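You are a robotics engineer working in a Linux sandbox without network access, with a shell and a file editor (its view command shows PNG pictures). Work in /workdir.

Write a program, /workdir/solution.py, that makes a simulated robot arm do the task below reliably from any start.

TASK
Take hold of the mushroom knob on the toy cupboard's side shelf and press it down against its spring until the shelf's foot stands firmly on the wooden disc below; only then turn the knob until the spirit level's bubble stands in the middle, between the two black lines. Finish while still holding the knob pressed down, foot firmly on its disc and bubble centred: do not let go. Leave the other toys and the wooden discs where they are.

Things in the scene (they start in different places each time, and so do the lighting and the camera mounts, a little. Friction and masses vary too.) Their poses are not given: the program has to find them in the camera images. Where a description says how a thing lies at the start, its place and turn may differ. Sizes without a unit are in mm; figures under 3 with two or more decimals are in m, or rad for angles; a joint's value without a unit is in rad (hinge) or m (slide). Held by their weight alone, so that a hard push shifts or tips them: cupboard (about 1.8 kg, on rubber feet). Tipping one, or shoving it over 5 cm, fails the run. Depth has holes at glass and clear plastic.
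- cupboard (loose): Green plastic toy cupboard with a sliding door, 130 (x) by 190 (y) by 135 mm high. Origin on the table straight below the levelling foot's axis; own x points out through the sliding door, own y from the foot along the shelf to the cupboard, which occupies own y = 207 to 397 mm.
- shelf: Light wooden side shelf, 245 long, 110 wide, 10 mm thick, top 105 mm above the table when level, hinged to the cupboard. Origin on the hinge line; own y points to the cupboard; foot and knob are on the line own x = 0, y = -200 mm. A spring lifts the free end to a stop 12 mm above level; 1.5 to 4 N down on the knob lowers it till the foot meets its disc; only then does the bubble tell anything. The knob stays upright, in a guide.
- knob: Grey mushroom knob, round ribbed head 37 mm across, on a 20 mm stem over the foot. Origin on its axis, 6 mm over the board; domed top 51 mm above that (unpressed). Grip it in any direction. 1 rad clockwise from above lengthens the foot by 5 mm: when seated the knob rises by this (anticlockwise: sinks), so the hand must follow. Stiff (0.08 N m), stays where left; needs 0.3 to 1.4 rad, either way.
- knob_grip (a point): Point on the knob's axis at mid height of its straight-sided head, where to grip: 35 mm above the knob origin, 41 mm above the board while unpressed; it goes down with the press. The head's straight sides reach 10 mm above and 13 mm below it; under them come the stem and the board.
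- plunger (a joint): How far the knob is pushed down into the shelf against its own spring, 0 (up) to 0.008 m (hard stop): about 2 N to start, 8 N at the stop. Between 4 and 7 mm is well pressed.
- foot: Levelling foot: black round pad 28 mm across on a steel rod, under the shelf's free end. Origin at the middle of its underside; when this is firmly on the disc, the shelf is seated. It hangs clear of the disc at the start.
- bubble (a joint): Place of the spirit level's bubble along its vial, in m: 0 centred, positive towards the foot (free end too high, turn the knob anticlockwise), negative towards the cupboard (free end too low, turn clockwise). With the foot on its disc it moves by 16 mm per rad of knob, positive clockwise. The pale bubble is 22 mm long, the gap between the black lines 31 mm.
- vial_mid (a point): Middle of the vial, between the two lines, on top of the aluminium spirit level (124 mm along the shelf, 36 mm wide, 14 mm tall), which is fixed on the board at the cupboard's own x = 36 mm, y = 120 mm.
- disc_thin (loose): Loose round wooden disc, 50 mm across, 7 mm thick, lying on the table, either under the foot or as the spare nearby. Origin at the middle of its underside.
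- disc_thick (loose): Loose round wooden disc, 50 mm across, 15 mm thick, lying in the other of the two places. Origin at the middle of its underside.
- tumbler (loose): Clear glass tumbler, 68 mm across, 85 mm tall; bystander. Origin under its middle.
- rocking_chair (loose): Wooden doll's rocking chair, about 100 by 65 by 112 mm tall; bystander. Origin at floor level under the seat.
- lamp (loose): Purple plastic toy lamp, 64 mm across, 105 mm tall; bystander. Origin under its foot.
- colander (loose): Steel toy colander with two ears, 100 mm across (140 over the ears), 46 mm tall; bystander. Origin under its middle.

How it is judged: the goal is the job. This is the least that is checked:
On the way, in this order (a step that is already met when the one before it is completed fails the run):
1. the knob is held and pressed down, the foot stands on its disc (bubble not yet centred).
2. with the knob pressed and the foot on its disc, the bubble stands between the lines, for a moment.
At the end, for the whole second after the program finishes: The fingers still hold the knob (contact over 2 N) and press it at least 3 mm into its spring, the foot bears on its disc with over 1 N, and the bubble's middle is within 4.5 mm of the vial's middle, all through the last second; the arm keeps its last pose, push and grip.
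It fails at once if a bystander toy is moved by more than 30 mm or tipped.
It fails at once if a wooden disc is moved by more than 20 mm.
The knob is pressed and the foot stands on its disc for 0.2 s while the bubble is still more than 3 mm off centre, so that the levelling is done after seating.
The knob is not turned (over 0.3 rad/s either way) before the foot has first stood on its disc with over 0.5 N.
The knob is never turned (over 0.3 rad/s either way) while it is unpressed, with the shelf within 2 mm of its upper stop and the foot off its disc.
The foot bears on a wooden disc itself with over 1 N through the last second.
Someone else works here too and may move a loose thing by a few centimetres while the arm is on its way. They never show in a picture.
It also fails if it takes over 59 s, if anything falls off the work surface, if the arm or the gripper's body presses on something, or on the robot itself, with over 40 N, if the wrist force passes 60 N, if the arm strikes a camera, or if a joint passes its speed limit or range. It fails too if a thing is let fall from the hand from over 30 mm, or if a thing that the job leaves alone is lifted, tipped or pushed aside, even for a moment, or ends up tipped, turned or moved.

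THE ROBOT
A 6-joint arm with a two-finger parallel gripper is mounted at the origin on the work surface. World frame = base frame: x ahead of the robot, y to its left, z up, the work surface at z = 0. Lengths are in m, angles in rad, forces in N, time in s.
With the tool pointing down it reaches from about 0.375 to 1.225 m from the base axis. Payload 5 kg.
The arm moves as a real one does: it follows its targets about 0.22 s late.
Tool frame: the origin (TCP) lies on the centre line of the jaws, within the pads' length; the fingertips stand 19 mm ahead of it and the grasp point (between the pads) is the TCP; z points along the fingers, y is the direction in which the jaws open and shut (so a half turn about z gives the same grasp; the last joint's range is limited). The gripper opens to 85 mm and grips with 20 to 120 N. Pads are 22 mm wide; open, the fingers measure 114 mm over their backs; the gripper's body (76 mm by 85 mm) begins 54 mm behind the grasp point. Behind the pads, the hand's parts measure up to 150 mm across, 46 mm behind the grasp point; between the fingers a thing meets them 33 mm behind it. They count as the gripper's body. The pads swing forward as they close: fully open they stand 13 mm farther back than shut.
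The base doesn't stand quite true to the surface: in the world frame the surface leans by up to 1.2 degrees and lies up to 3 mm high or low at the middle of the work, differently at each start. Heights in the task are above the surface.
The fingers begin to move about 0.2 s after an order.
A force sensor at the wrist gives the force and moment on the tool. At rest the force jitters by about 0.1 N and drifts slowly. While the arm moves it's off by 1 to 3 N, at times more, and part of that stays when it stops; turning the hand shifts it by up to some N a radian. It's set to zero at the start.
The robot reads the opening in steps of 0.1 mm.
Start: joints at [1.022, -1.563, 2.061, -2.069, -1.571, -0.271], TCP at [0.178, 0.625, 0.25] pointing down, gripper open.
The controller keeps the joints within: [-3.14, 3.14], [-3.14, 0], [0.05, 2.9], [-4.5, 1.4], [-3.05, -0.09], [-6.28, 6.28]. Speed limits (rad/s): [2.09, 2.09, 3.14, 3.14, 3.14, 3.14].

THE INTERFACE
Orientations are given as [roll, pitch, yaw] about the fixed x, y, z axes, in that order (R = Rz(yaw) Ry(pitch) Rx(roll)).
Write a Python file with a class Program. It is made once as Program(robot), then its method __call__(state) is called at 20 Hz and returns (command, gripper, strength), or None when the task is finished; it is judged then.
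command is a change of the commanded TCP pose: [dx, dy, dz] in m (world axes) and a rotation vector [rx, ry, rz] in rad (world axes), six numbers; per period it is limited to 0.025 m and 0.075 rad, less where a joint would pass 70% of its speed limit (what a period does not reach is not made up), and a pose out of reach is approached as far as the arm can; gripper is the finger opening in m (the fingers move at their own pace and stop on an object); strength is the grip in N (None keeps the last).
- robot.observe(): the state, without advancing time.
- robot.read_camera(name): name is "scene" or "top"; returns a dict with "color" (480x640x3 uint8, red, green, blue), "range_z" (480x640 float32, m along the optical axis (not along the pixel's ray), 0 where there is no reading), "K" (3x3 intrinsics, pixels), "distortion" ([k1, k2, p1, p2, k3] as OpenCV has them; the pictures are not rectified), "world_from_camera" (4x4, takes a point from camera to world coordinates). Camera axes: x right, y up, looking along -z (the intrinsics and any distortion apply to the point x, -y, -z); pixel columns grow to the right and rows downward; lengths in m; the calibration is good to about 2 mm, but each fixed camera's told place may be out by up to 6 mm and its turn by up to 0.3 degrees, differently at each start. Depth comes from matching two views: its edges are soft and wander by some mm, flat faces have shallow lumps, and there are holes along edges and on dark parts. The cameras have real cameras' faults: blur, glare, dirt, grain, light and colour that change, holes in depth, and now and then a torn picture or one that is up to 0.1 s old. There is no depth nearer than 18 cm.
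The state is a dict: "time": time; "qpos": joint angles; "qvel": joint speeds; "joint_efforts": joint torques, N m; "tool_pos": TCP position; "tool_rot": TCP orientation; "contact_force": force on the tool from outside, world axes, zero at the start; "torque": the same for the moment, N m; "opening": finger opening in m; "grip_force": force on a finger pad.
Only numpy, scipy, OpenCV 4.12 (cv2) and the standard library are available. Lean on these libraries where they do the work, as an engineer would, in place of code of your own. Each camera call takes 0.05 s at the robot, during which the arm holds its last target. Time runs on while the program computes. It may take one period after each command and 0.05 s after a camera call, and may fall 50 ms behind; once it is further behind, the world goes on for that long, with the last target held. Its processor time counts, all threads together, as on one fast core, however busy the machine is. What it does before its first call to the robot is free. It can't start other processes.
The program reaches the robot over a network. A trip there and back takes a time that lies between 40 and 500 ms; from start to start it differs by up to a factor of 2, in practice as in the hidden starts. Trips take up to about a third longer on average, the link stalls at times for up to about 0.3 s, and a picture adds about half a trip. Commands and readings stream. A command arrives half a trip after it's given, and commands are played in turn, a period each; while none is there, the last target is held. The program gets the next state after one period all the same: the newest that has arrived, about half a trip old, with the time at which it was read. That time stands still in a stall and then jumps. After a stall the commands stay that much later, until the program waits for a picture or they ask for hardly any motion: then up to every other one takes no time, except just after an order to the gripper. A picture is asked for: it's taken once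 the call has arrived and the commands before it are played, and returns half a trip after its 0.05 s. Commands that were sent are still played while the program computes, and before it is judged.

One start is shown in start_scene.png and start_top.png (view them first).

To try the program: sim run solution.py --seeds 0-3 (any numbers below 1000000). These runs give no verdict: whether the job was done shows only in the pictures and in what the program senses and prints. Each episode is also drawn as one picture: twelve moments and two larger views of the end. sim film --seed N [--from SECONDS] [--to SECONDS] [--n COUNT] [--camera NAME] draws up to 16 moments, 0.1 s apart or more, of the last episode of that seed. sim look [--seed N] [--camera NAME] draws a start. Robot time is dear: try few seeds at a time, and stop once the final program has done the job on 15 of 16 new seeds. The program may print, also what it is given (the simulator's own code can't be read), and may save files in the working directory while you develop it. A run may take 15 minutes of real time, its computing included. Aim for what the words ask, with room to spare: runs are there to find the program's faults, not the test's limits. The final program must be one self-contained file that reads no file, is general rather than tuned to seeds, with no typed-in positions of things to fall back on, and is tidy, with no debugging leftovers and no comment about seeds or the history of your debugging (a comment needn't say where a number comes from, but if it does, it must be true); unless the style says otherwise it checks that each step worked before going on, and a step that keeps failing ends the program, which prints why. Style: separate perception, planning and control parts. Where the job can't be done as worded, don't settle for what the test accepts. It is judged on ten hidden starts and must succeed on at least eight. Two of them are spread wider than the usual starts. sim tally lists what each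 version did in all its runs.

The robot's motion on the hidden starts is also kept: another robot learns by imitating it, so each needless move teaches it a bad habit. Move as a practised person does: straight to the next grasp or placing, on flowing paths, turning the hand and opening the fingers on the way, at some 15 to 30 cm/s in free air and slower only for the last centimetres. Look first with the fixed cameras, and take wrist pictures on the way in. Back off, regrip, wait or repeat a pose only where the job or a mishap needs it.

View /workdir/start_scene.png

View /workdir/start_top.png

```bash
cd /workdir; ls -la; sim --help; sim run --help; sim film --help; sim look --help; nproc; python3 -c "import matplotlib; print(matplotlib.__version__)"
```

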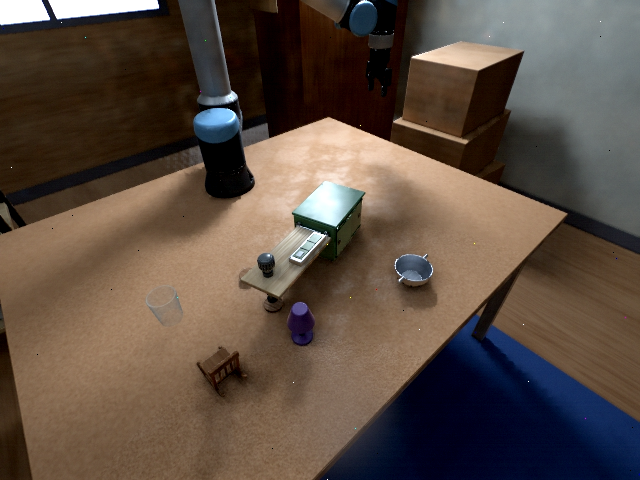

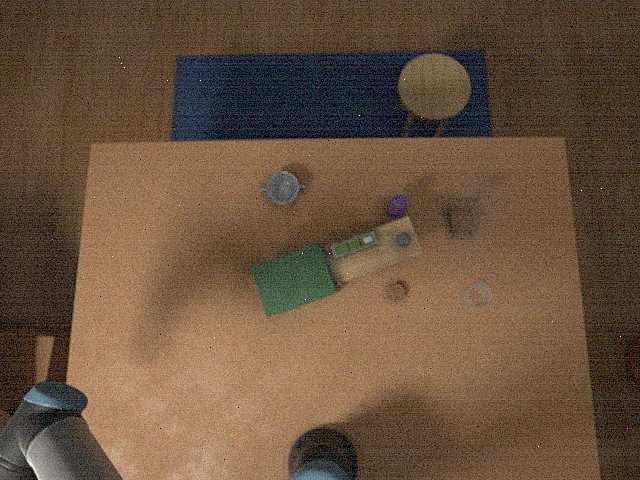

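```text
total 1144
drwxr-xr-x  3 agent agent   4096 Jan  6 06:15 .
drwxr-xr-x 23 root  root    4096 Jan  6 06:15 ..
drwxr-xr-x  2 agent agent   4096 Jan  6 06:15 pics
-rw-r--r--  1 agent agent 431032 Jan  1  1970 start_scene.png
-rw-r--r--  1 agent agent 723776 Jan  1  1970 start_top.png
usage: sim [-h] {run,look,film,tally} ...

positional arguments:
  {run,look,film,tally}

options:
  -h, --help            show this help message and exit
usage: sim run [-h] [--seeds SEEDS] [--film] program

positional arguments:
  program

options:
  -h, --help     show this help message and exit
  --seeds SEEDS
  --film
usage: sim film [-h] [--seed SEED] [--from START] [--to STOP] [--n N]
                [--camera CAMERA]

options:
  -h, --help       show this help message and exit
  --seed SEED
  --from START
  --to STOP
  --n N
  --camera CAMERA
usage: sim look [-h] [--seed SEED] [--camera CAMERA]

options:
  -h, --help       show this help message and exit
  --seed SEED
  --camera CAMERA
4
Traceback (most recent call last):
  File "<string>", line 1, in <module>
    import matplotlib; print(matplotlib.__version__)
    ^^^^^^^^^^^^^^^^^
ModuleNotFoundError: No module named 'matplotlib'
```

```bash
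cd /workdir; mkdir -p dev data; cat > dev/probe.py <<'E'
import numpy as np, pickle, time, os
class Program:
    def __init__(s, robot): s.r=robot; s.n=0
    def __call__(s, st):
        print({k:np.round(v,4) for k,v in st.items()})
        fr=[]
        for n in ['top','scene']*3:
            f=s.r.read_camera(n); f['name']=n; fr.append(f); print(n, s.r.observe()['time'])
        print(fr[0].keys())
        for f in fr[:2]: print(f['K'],f['distortion'],f['world_from_camera'])
        i=len(os.listdir('/workdir/data'))
        pickle.dump(fr,open('/workdir/data/p%d_%d.pkl'%(i,os.getpid()),'wb'))
        return None
E
time sim run dev/probe.py --seeds 0-3; ls data pics
```

```text
seed 0: ran (2.4 s)
  peaks (forces smoothed over 0.04 s; joint_speed as a share of its limit): {'wrist_N': 0.03, 'joint_speed': 0.0}
  printed:
    {'time': np.float64(0.0), 'qpos': array([ 1.022 , -1.5633,  2.0612, -2.0688, -1.5708, -0.271 ]), 'qvel': array([ 0.0011, -0.0005, -0.0017, -0.0013, -0.001 , -0.0003]), 'joint_efforts': array([ 4.81000e-02, -4.28076e+01, -4.12658e+01, -4.11230e+00,
           -1.81000e-02,  6.90000e-03]), 'tool_pos': array([0.1783, 0.6251, 0.2503]), 'tool_rot': array([ 3.1416e+00, -1.0000e-04,  1.2930e+00]), 'contact_force': array([0., 0., 0.]), 'torque': array([-0.0001, -0.0011,  0.0006]), 'grip_force': np.float64(0.0), 'opening': np.float64(0.0854)}
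    top 0.1417
    scene 0.325
    top 0.5083
    scene 0.6917
    top 0.875
    scene 1.0583
    dict_keys(['color', 'range_z', 'K', 'distortion', 'world_from_camera', 'name'])
    [[432.11333333   0.         324.15333333]
     [  0.         431.56666667 239.78666667]
     [  0.           0.           1.        ]] [-0.0562   0.06441  0.0006   0.00081 -0.02084] [[-0.00731435  0.98713455 -0.1597244   0.40916331]
     [-0.99993032 -0.00870024 -0.00797921 -0.04959719]
     [-0.0092662   0.15965491  0.9871294   1.24446333]
     [ 0.          0.          0.          1.        ]]
    [[332.13333333   0.         319.5       ]
     [  0.         332.13333333 239.5       ]
     [  0.           0.           1.        ]] [0.0016 0.     0.     0.     0.    ] [[ 0.64921954 -0.50535799  0.56844286  1.07655538]
     [ 0.76052847  0.42098732 -0.49433401 -0.45854935]
     [ 0.01050841  0.75324829  0.65765234  0.68710092]
     [ 0.          0.          0.          1.        ]]
seed 1: ran (2.61 s)
  peaks (forces smoothed over 0.04 s; joint_speed as a share of its limit): {'wrist_N': 0.04, 'joint_speed': 0.0}
  printed:
    {'time': np.float64(0.0), 'qpos': array([ 1.022 , -1.5633,  2.0612, -2.0688, -1.5708, -0.271 ]), 'qvel': array([-0.0005,  0.0002, -0.0022,  0.0005,  0.0003,  0.0021]), 'joint_efforts': array([-8.99100e-01, -4.14202e+01, -4.16758e+01, -4.14840e+00,
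           -1.38000e-02,  1.65000e-02]), 'tool_pos': array([0.1783, 0.6251, 0.2503]), 'tool_rot': array([ 3.1416e+00, -1.0000e-04,  1.2930e+00]), 'contact_force': array([0., 0., 0.]), 'torque': array([0.0125, 0.0083, 0.0047]), 'grip_force': np.float64(0.0), 'opening': np.float64(0.0854)}
    top 0.1667
    scene 0.3833
    top 0.6
    scene 0.8167
    top 1.0333
    scene 1.25
    dict_keys(['color', 'range_z', 'K', 'distortion', 'world_from_camera', 'name'])
    [[432.11333333   0.         324.15333333]
     [  0.         431.56666667 239.78666667]
     [  0.           0.           1.        ]] [-0.0562   0.06441  0.0006   0.00081 -0.02084] [[-1.99643131e-02  9.88138298e-01 -1.52263357e-01  4.12175585e-01]
     [-9.99797134e-01 -2.01377506e-02  4.03119844e-04 -2.37843952e-02]
     [-2.66790335e-03  1.52240516e-01  9.88339875e-01  1.26584108e+00]
     [ 0.00000000e+00  0.00000000e+00  0.00000000e+00  1.00000000e+00]]
    [[332.13333333   0.         319.5       ]
     [  0.         332.13333333 239.5       ]
     [  0.           0.           1.        ]] [0.0016 0.     0.     0.     0.    ] [[ 0.66983902 -0.45773267  0.58463364  1.08980938]
     [ 0.74249414  0.41744482 -0.52387238 -0.47157951]
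     [-0.00425878  0.78499722  0.61948465  0.643038  ]
     [ 0.          0.          0.          1.        ]]
seed 2: ran (2.32 s, 0.05 s of it while the program computed)
  peaks (forces smoothed over 0.04 s; joint_speed as a share of its limit): {'wrist_N': 0.03, 'joint_speed': 0.0}
  printed:
    {'time': np.float64(0.0), 'qpos': array([ 1.022 , -1.5633,  2.0612, -2.0688, -1.5708, -0.271 ]), 'qvel': array([-0.0007, -0.0009,  0.0012,  0.0009,  0.001 , -0.0014]), 'joint_efforts': array([ 2.72200e-01, -4.31690e+01, -4.11671e+01, -4.10350e+00,
           -1.26000e-02, -1.28000e-02]), 'tool_pos': array([0.1782, 0.6251, 0.2503]), 'tool_rot': array([ 3.1416e+00, -1.0000e-04,  1.2930e+00]), 'contact_force': array([0., 0., 0.]), 'torque': array([-0.0002,  0.0018,  0.0014]), 'grip_force': np.float64(0.0), 'opening': np.float64(0.0854)}
    top 0.125
    scene 0.3417
    top 0.5
    scene 0.6583
    top 0.825
    scene 0.9833
    dict_keys(['color', 'range_z', 'K', 'distortion', 'world_from_camera', 'name'])
    [[432.11333333   0.         324.15333333]
     [  0.         431.56666667 239.78666667]
     [  0.           0.           1.        ]] [-0.0562   0.06441  0.0006   0.00081 -0.02084] [[ 0.01436669  0.98575557 -0.16756956  0.39819639]
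     [-0.99980478  0.01643568  0.01096668 -0.02580624]
     [ 0.01356459  0.16737929  0.98579926  1.26716787]
     [ 0.          0.          0.          1.        ]]
    [[332.13333333   0.         319.5       ]
     [  0.         332.13333333 239.5       ]
     [  0.           0.           1.        ]] [0.0016 0.     0.     0.     0.    ] [[ 0.6403461  -0.50248645  0.58091672  1.0932463 ]
     [ 0.76807053  0.42378673 -0.48007548 -0.45405201]
     [-0.00495338  0.75359948  0.65731521  0.67046021]
     [ 0.          0.          0.          1.        ]]
seed 3: ran (2.48 s, 0.13 s of it while the program computed)
  peaks (forces smoothed over 0.04 s; joint_speed as a share of its limit): {'wrist_N': 0.03, 'joint_speed': 0.0}
  printed:
    {'time': np.float64(0.0), 'qpos': array([ 1.022 , -1.5633,  2.0612, -2.0688, -1.5708, -0.271 ]), 'qvel': array([-0.0011,  0.0011,  0.0001,  0.0009, -0.0003, -0.0014]), 'joint_efforts': array([ 1.0790e+00, -4.3311e+01, -4.1132e+01, -4.0807e+00,  3.3300e-02,
           -2.6000e-03]), 'tool_pos': array([0.1783, 0.6251, 0.2503]), 'tool_rot': array([-3.1416e+00, -1.0000e-04,  1.2930e+00]), 'contact_force': array([0., 0., 0.]), 'torque': array([-0.0098,  0.0015,  0.0075]), 'grip_force': np.float64(0.0), 'opening': np.float64(0.0854)}
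    top 0.2667
    scene 0.4417
    top 0.6083
    scene 0.7833
    top 0.9583
    scene 1.1333
    dict_keys(['color', 'range_z', 'K', 'distortion', 'world_from_camera', 'name'])
    [[432.11333333   0.         324.15333333]
     [  0.         431.56666667 239.78666667]
     [  0.           0.           1.        ]] [-0.0562   0.06441  0.0006   0.00081 -0.02084] [[ 0.02341386  0.98784377 -0.15367654  0.39055153]
     [-0.99964987  0.02123854 -0.01578191 -0.03230355]
     [-0.0123262   0.15399225  0.98799517  1.2632145 ]
     [ 0.          0.          0.          1.        ]]
    [[332.13333333   0.         319.5       ]
     [  0.         332.13333333 239.5       ]
     [  0.           0.           1.        ]] [0.0016 0.     0.     0.     0.    ] [[ 0.64556737 -0.51560193  0.56338035  1.08137046]
     [ 0.76360661  0.42404935 -0.4869159  -0.4640637 ]
     [ 0.01215371  0.74453798  0.66746947  0.68154789]
     [ 0.          0.          0.          1.        ]]
4 run
data:
p0_897.pkl
p1_893.pkl
p2_890.pkl
p3_895.pkl

pics:

real	0m35.414s
user	0m0.039s
sys	0m0.009s
```

```bash
cd /workdir; cat > dev/view.py <<'E'
import pickle,glob,cv2,numpy as np,sys
def cloud(f):
    h,w=f['range_z'].shape
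    uv=np.stack(np.meshgrid(np.arange(w),np.arange(h)),-1).reshape(-1,1,2).astype(np.float32)
    n=cv2.undistortPoints(uv,f['K'],np.array(f['distortion'])).reshape(h,w,2)
    z=f['range_z']; p=np.stack([n[...,0]*z,-n[...,1]*z,-z],-1)
    T=f['world_from_camera']; return p@T[:3,:3].T+T[:3,3]
if __name__=='__main__':
  rows=[]
  for p in sorted(glob.glob('data/p*.pkl')):
    fr=pickle.load(open(p,'rb')); row=[]
    for f in fr[:2]:
        c=f['color'][...,::-1]; z=cloud(f)[...,2]
        d=cv2.applyColorMap(np.clip((z+.02)/.2*255,0,255).astype(np.uint8),cv2.COLORMAP_TURBO); d[f['range_z']==0]=0
        for im in (c,d): row.append(cv2.resize(im[130:370,200:480] if f['name']=='top' else im[140:380,170:450],None,fx=1.7,fy=1.7,interpolation=cv2.INTER_CUBIC))
    rows.append(np.hstack(row))
  cv2.imwrite('dev/v.png',np.vstack(rows))
E
python3 dev/view.py
```

View /workdir/dev/v.png

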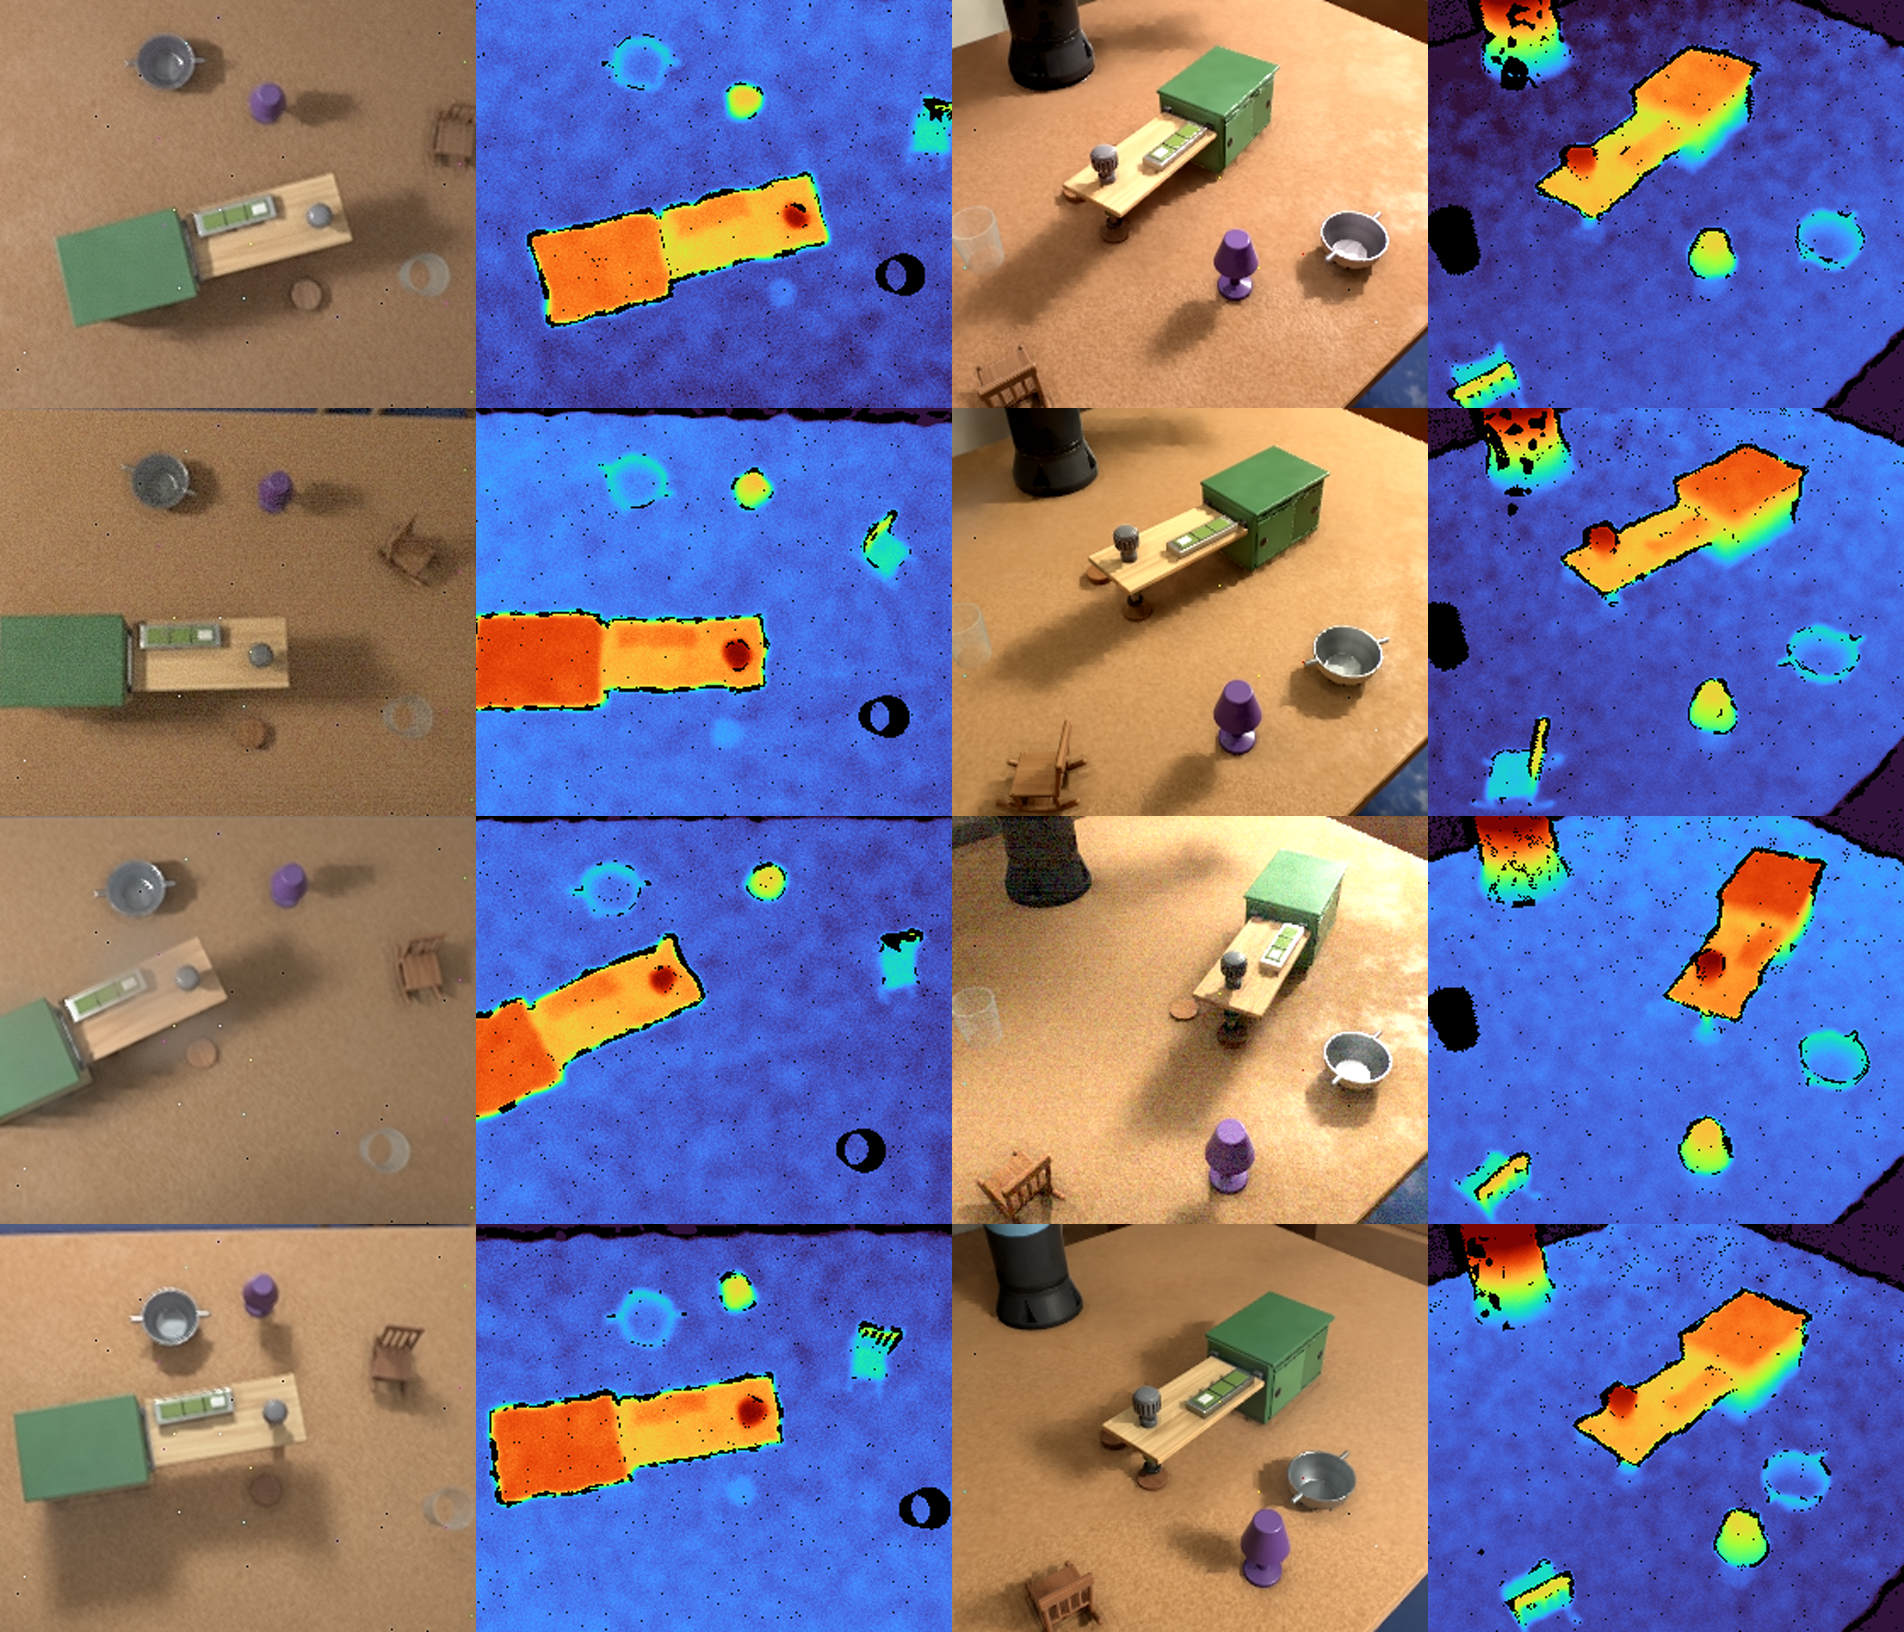

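```bash
cd /workdir; cat > dev/v2.py <<'E'
import pickle,glob,cv2,numpy as np,sys
from view import cloud
def proj(f,P):
    T=f['world_from_camera']; p=(P.reshape(-1,3)-T[:3,3])@T[:3,:3]*[1,-1,-1]
    return cv2.projectPoints(p,np.zeros(3),np.zeros(3),f['K'],np.array(f['distortion']))[0].reshape(P.shape[:-1]+(2,))
rows=[]
for p in sorted(glob.glob('data/p*.pkl')):
    fr=pickle.load(open(p,'rb')); row=[]
    for f in fr[:2]:
        P=cloud(f); m=(P[...,2]>.152)&(P[...,2]<.19)&(P[...,0]>.35)&(P[...,0]<.9)&(abs(P[...,1])<.4)&(f['range_z']>0)
        k=np.median(P[m],0); print(p,f['name'],k,m.sum(),np.percentile(P[m][:,2],95))
        if f['name']=='top': k0=k
        u,v=proj(f,k0+[0,.06,-.03]).astype(int)
        row.append(cv2.resize(f['color'][v-35:v+35,u-50:u+50,::-1],None,fx=7,fy=7,interpolation=cv2.INTER_NEAREST))
    rows.append(np.hstack(row))
cv2.imwrite('dev/v.png',np.vstack(rows))
E
python3 dev/v2.py
```

View /workdir/dev/v.png

```text
data/p0_897.pkl top [ 0.51924949 -0.17617471  0.16795745] 119 0.17524274202174014
data/p0_897.pkl scene [ 0.5316627  -0.18072623  0.16354671] 140 0.16845621619648435
data/p1_893.pkl top [ 0.49513562 -0.10699149  0.16702581] 263 0.17819884281319837
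data/p1_893.pkl scene [ 0.49823499 -0.11763272  0.16412524] 145 0.17067917420464346
data/p2_890.pkl top [ 0.61983396 -0.00497538  0.16957135] 141 0.17683528373694402
data/p2_890.pkl scene [ 0.6216292  -0.00959722  0.17174215] 207 0.18115595434541226
data/p3_895.pkl top [ 0.57766416 -0.119368    0.17192236] 187 0.17922508690618139
data/p3_895.pkl scene [ 0.59285445 -0.13742091  0.16689022] 171 0.1728949337391141
```

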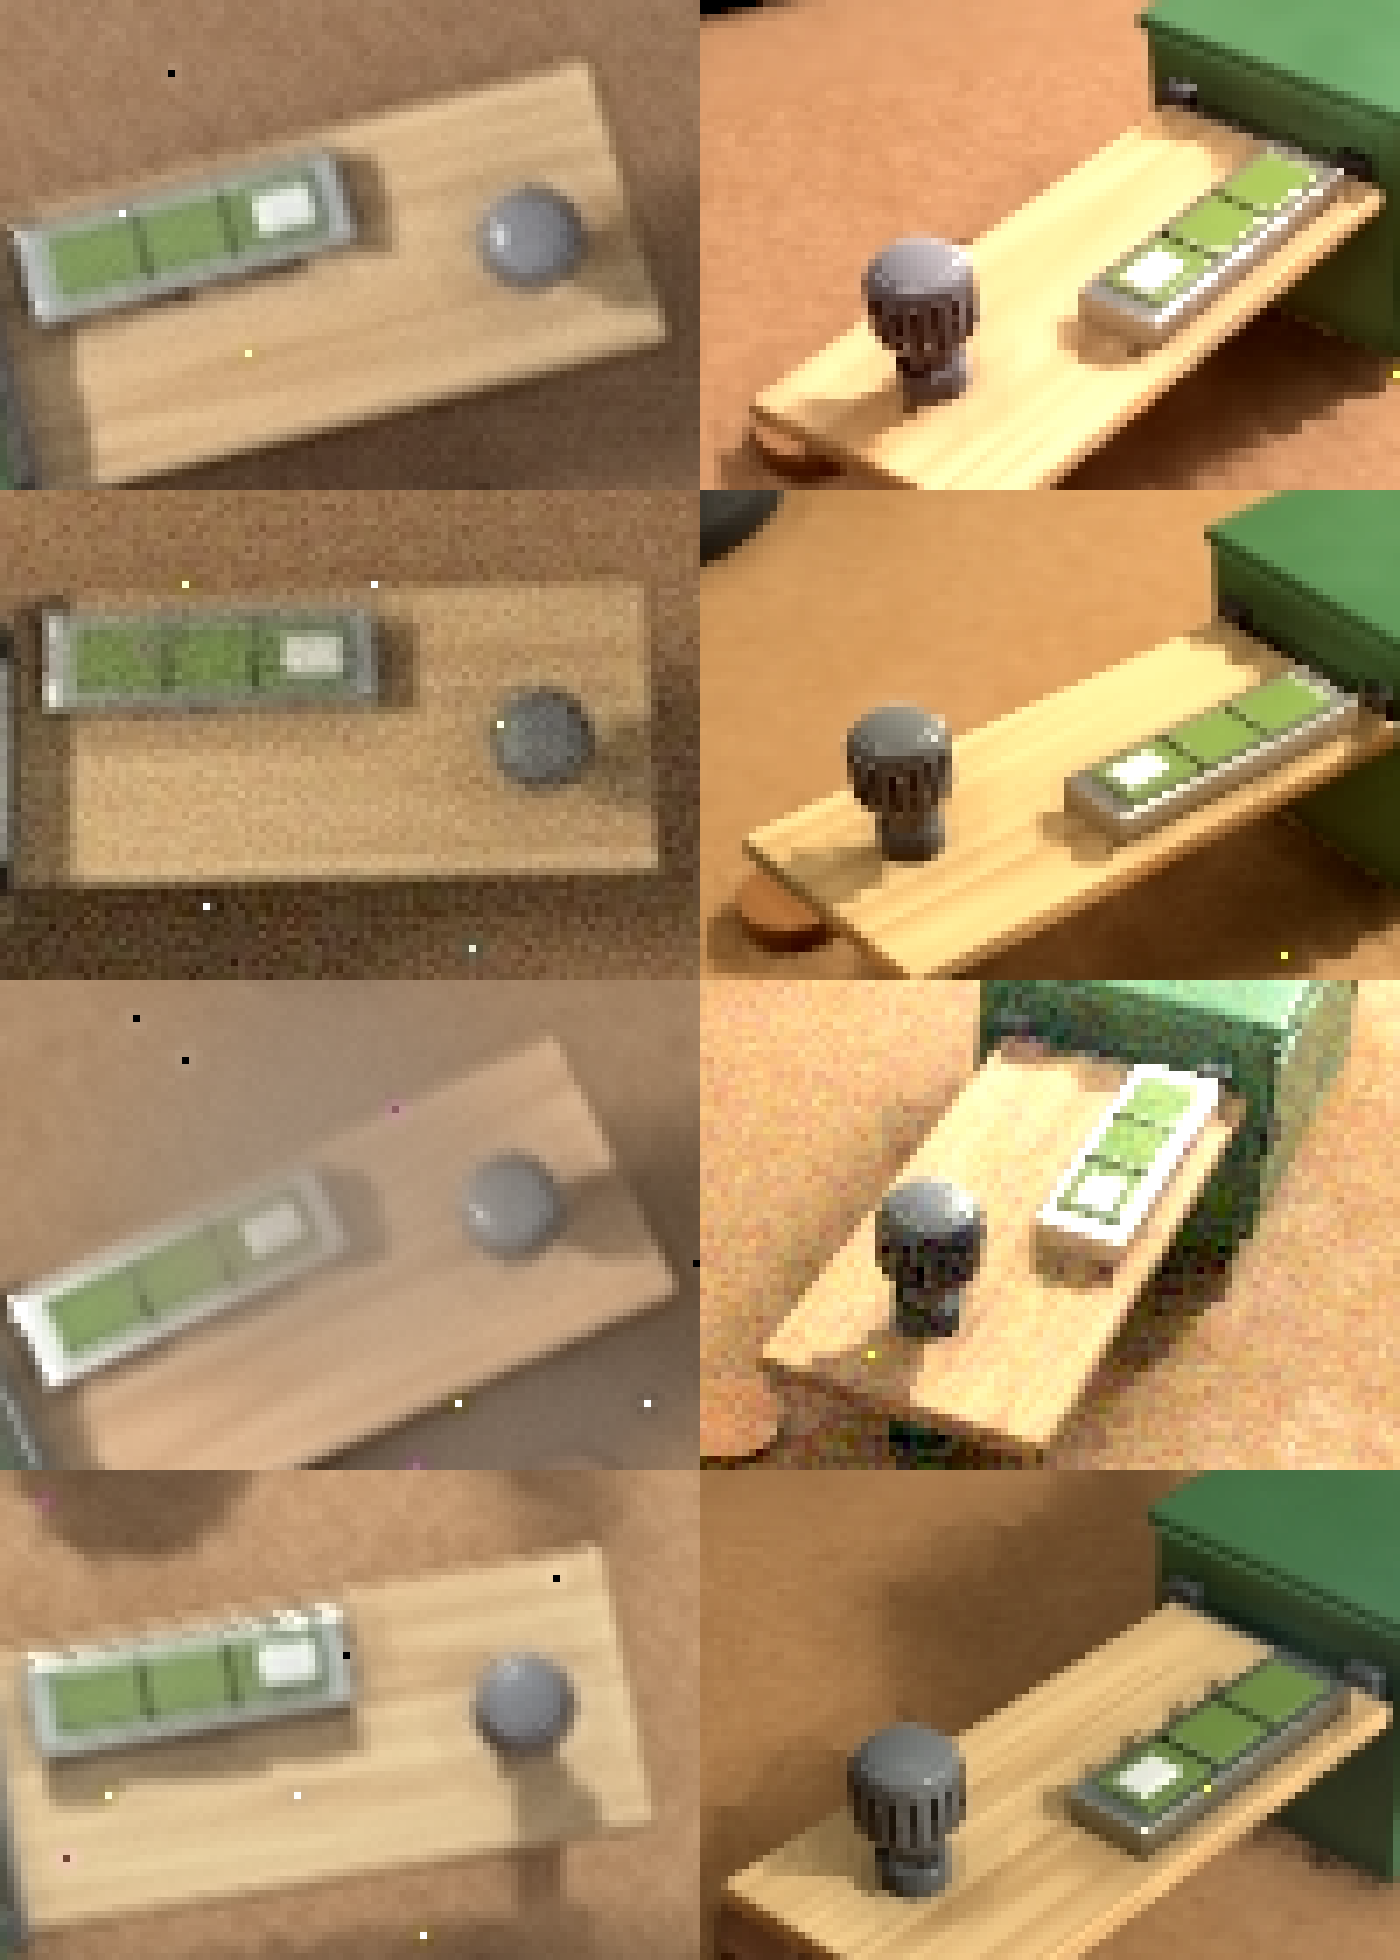

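```bash
cd /workdir; cat > dev/perc.py <<'E'
import cv2
import numpy as np
from scipy.spatial.transform import Rotation

CUPBOARD_TOP = 0.135
CUPBOARD_Y = 0.302
KNOB_GRIP = 0.158
KNOB_RADIUS = 0.0185
VIAL_XY = np.array([0.036, 0.120])

class View:
    def __init__(self, frame):
        self.rgb = cv2.medianBlur(frame["color"], 1).astype(np.float32)
        self.depth = frame["range_z"]
        self.K = np.asarray(frame["K"], float)
        self.dist = np.asarray(frame["distortion"], float)
        pose = np.asarray(frame["world_from_camera"], float)
        self.rot = pose[:3, :3] * [1, -1, -1]
        self.eye = pose[:3, 3]

    def project(self, points):
        p = (points - self.eye) @ self.rot
        x, y = p[..., 0] / p[..., 2], p[..., 1] / p[..., 2]
        k1, k2, p1, p2, k3 = self.dist
        r2 = x*x + y*y
        s = 1 + r2*(k1 + r2*(k2 + r2*k3))
        return np.stack([self.K[0,0]*(x*s+2*p1*x*y+p2*(r2+2*x*x))+self.K[0,2], self.K[1,1]*(y*s+p1*(r2+2*y*y)+2*p2*x*y)+self.K[1,2]], -1)

    def rays(self, pixels):
        xy = cv2.undistortPoints(np.asarray(pixels, float).reshape(-1, 1, 2), self.K, self.dist)[:, 0]
        return np.c_[xy, np.ones(len(xy))] @ self.rot.T

    def cloud(self, step):
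        v, u = np.nonzero(self.depth[::step, ::step] > 0)
        v, u = v*step, u*step
        pts = self.eye + self.rays(np.c_[u, v]) * self.depth[v, u][:, None]
        keep = (pts[:,0]>.15)&(pts[:,0]<1.0)&(abs(pts[:,1])<.6)&(pts[:,2]>-.04)&(pts[:,2]<.22)
        return pts[keep], self.rgb[v[keep], u[keep]]

def fit_table(pts):
    A = np.c_[pts[:, :2], np.ones(len(pts))]
    c = np.zeros(3)
    for tol in (.03, .012, .007, .005):
        m = abs(pts[:,2] - A @ c) < tol
        c = np.linalg.lstsq(A[m], pts[m, 2], rcond=None)[0]
    return c

def sample(img, uv):
    return cv2.remap(img, uv.astype(np.float32), None, cv2.INTER_LINEAR)

def coarse(view):
    pts, rgb = view.cloud(2)
    c = fit_table(pts[::5])
    h = pts[:,2] - pts[:,:2]@c[:2]-c[2]
    green = (rgb[:,1]>1.08*rgb[:,0])&(abs(h-CUPBOARD_TOP)<.012)
    mid = np.median(pts[green,:2],0)
    for _ in range(3):
        m = green&(np.linalg.norm(pts[:,:2]-mid,axis=1)<.12); mid = pts[m,:2].mean(0)
    k = (h>.15)&(h<.19)&(abs(np.linalg.norm(pts[:,:2]-mid,axis=1)-CUPBOARD_Y)<.045)
    return c, mid, np.median(pts[k,:2],0), np.median(h[m]), np.percentile(h[k],90)

def knob_fit(view, c, xy):
    n = np.r_[-c[:2],1]; n/=np.linalg.norm(n)
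    g = np.r_[xy, xy@c[:2]+c[2]+KNOB_GRIP]
    a = np.linspace(0,2*np.pi,48,endpoint=False)
    ring = np.c_[np.cos(a),np.sin(a),0*a]
    P = np.vstack([g+ring*r+n*z for r,z in [(.0185,-.013),(.0185,.010),(.013,.0135),(.006,.0155)]])
    hull = cv2.convexHull(view.project(P).astype(np.float32))[:,0]
    ctr = view.project(g)
    e = np.roll(hull,-1,0)-hull; L=np.linalg.norm(e,axis=1); s=np.r_[0,np.cumsum(L)]
    t=np.linspace(0,s[-1],48,endpoint=False); i=np.searchsorted(s,t,'right')-1
    p=hull[i]+e[i]*((t-s[i])/L[i])[:,None]; nr=np.c_[e[i,1],-e[i,0]]/L[i,None]; nr*=np.sign(((p-ctr)*nr).sum(1))[:,None]
    F = cv2.GaussianBlur(view.rgb[...,0]-view.rgb[...,2],(0,0),.7)
    best=np.zeros(2)
    for r,st in((10,1),(1,.1)):
        sh=best+np.stack(np.meshgrid(*[np.arange(-r,r+st/2,st)]*2),-1).reshape(-1,2)
        d=sample(F,p+nr+sh[:,None])-sample(F,p-nr+sh[:,None])
        sc=(np.sign(d)*np.sqrt(abs(d))).mean(1); best=sh[sc.argmax()]
    ray=view.rays(ctr+best)[0]
    return view.eye+ray*((g-view.eye)@n)/(ray@n), sc.max(), p+best
E
cat > dev/t1.py <<'E'
from perc import *
import pickle,glob,time
np.set_printoptions(precision=1,suppress=True)
ims=[]
for p in sorted(glob.glob('data/p*.pkl')):
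    row=[]
    for f in sorted(pickle.load(open(p,'rb')),key=lambda f:f['name']):
        t=time.time(); v=View(f); c,mid,k,hc,hk=coarse(v); g,sc,o=knob_fit(v,c,k)
        print(p,f['name'].ljust(5),np.degrees(c[:2]).round(2).tolist(),mid*1e3,k*1e3,'%.1f %.1f'%(hc*1e3,hk*1e3),g*1e3,'%.1f %.3f'%(sc,time.time()-t))
        u0=o.mean(0).astype(int)-16; im=cv2.resize(f['color'][u0[1]:u0[1]+32,u0[0]:u0[0]+32,::-1],None,fx=8,fy=8,interpolation=cv2.INTER_CUBIC)
        for q in (o-u0+.5)*8: cv2.circle(im,tuple(q.astype(int).tolist()),1,(0,255,0),-1)
        row.append(im)
    ims.append(np.hstack(row))
cv2.imwrite('dev/v.png',np.vstack(ims))
E
python3 dev/t1.py
```

View /workdir/dev/v.png

```text
data/p0_897.pkl scene [1.21, 0.25] [450.8 103.9] [ 533.  -180.4] 134.8 173.1 [ 516.9 -172.5  151.5] 5.5 0.202
data/p0_897.pkl scene [1.23, 0.24] [451.8 102. ] [ 531.5 -179.7] 135.0 174.3 [ 516.7 -172.6  151.4] 5.7 0.106
data/p0_897.pkl scene [1.21, 0.24] [450.3 102. ] [ 532.5 -179.2] 134.7 171.8 [ 517.1 -172.8  151.5] 5.7 0.033
data/p0_897.pkl top   [1.11, 0.12] [440.9 113.7] [ 519.  -177.4] 134.4 174.2 [ 522.6 -178.1  157.1] 5.5 0.024
data/p0_897.pkl top   [1.11, 0.12] [438.9 115.4] [ 517.7 -177.4] 134.5 175.1 [ 522.6 -178.4  157.1] 5.5 0.016
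data/p0_897.pkl top   [1.1, 0.1] [439.7 115.6] [ 516.9 -178. ] 134.4 174.7 [ 522.3 -178.2  157.4] 5.6 0.015
data/p1_893.pkl scene [0.21, 1.1] [487.9 176.9] [ 498.8 -118. ] 135.3 172.5 [ 486.7 -111.5  155.5] 6.4 0.091
data/p1_893.pkl scene [0.22, 1.09] [487.2 178.1] [ 498.4 -118.2] 135.4 174.3 [ 486.5 -111.5  155.4] 6.4 0.043
data/p1_893.pkl scene [0.23, 1.12] [487.6 176.7] [ 498.5 -117.4] 135.0 174.1 [ 486.4 -111.5  155.4] 6.4 0.015
data/p1_893.pkl top   [0.35, 0.83] [483.4 189.6] [ 496.4 -114.6] 134.7 171.0 [ 494.6 -112.8  164.9] 5.2 0.018
data/p1_893.pkl top   [0.35, 0.85] [483.9 188. ] [ 494.6 -114.4] 134.4 174.1 [ 494.3 -112.6  165.1] 5.2 0.042
data/p1_893.pkl top   [0.34, 0.83] [483.4 188.5] [ 493.3 -114.6] 134.3 170.4 [ 494.6 -112.8  165.1] 5.0 0.024
data/p2_890.pkl scene [-0.31, 0.85] [499.6 249. ] [622.6 -11.8] 135.2 172.7 [614.7  -5.  166.3] 5.7 0.071
data/p2_890.pkl scene [-0.32, 0.87] [499.2 256. ] [620.2 -11.6] 134.2 172.8 [611.6  -1.9 166.5] 5.0 0.035
data/p2_890.pkl scene [-0.31, 0.86] [501.6 255.1] [620.6 -12.4] 134.4 171.7 [611.3  -1.8 166.6] 5.3 0.029
data/p2_890.pkl top   [-0.09, 0.7] [494.5 271.9] [618.6  -5.2] 135.1 173.0 [623.3  -4.4 160.4] 4.4 0.030
data/p2_890.pkl top   [-0.04, 0.71] [494.6 271.9] [618.5  -5.4] 135.3 172.6 [623.7  -4.4 160.3] 4.4 0.043
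data/p2_890.pkl top   [-0.06, 0.7] [494.1 271.1] [618.8  -5.1] 135.4 172.8 [623.5  -4.1 160.3] 4.4 0.026
data/p3_895.pkl scene [-0.91, 0.11] [550.  155.1] [ 594.7 -137.5] 133.8 174.1 [ 583.7 -129.7  155.8] 5.6 0.031
data/p3_895.pkl scene [-0.91, 0.13] [549.7 154.9] [ 593.2 -137.5] 134.2 174.2 [ 583.7 -129.7  155.9] 5.7 0.046
data/p3_895.pkl scene [-0.89, 0.13] [549.9 154.3] [ 593.9 -136.8] 134.2 172.6 [ 583.1 -128.8  155.9] 5.6 0.035
data/p3_895.pkl top   [-1.07, 0.22] [532.5 176.8] [ 577.7 -120.7] 134.7 174.6 [ 579.8 -120.5  161.9] 5.4 0.044
data/p3_895.pkl top   [-1.07, 0.23] [532.7 177.4] [ 577.8 -120.8] 134.7 172.7 [ 579.9 -120.7  161.8] 5.4 0.059
data/p3_895.pkl top   [-1.04, 0.21] [532.8 177.7] [ 577.5 -120.7] 134.7 172.0 [ 579.6 -120.5  162. ] 5.4 0.023
```

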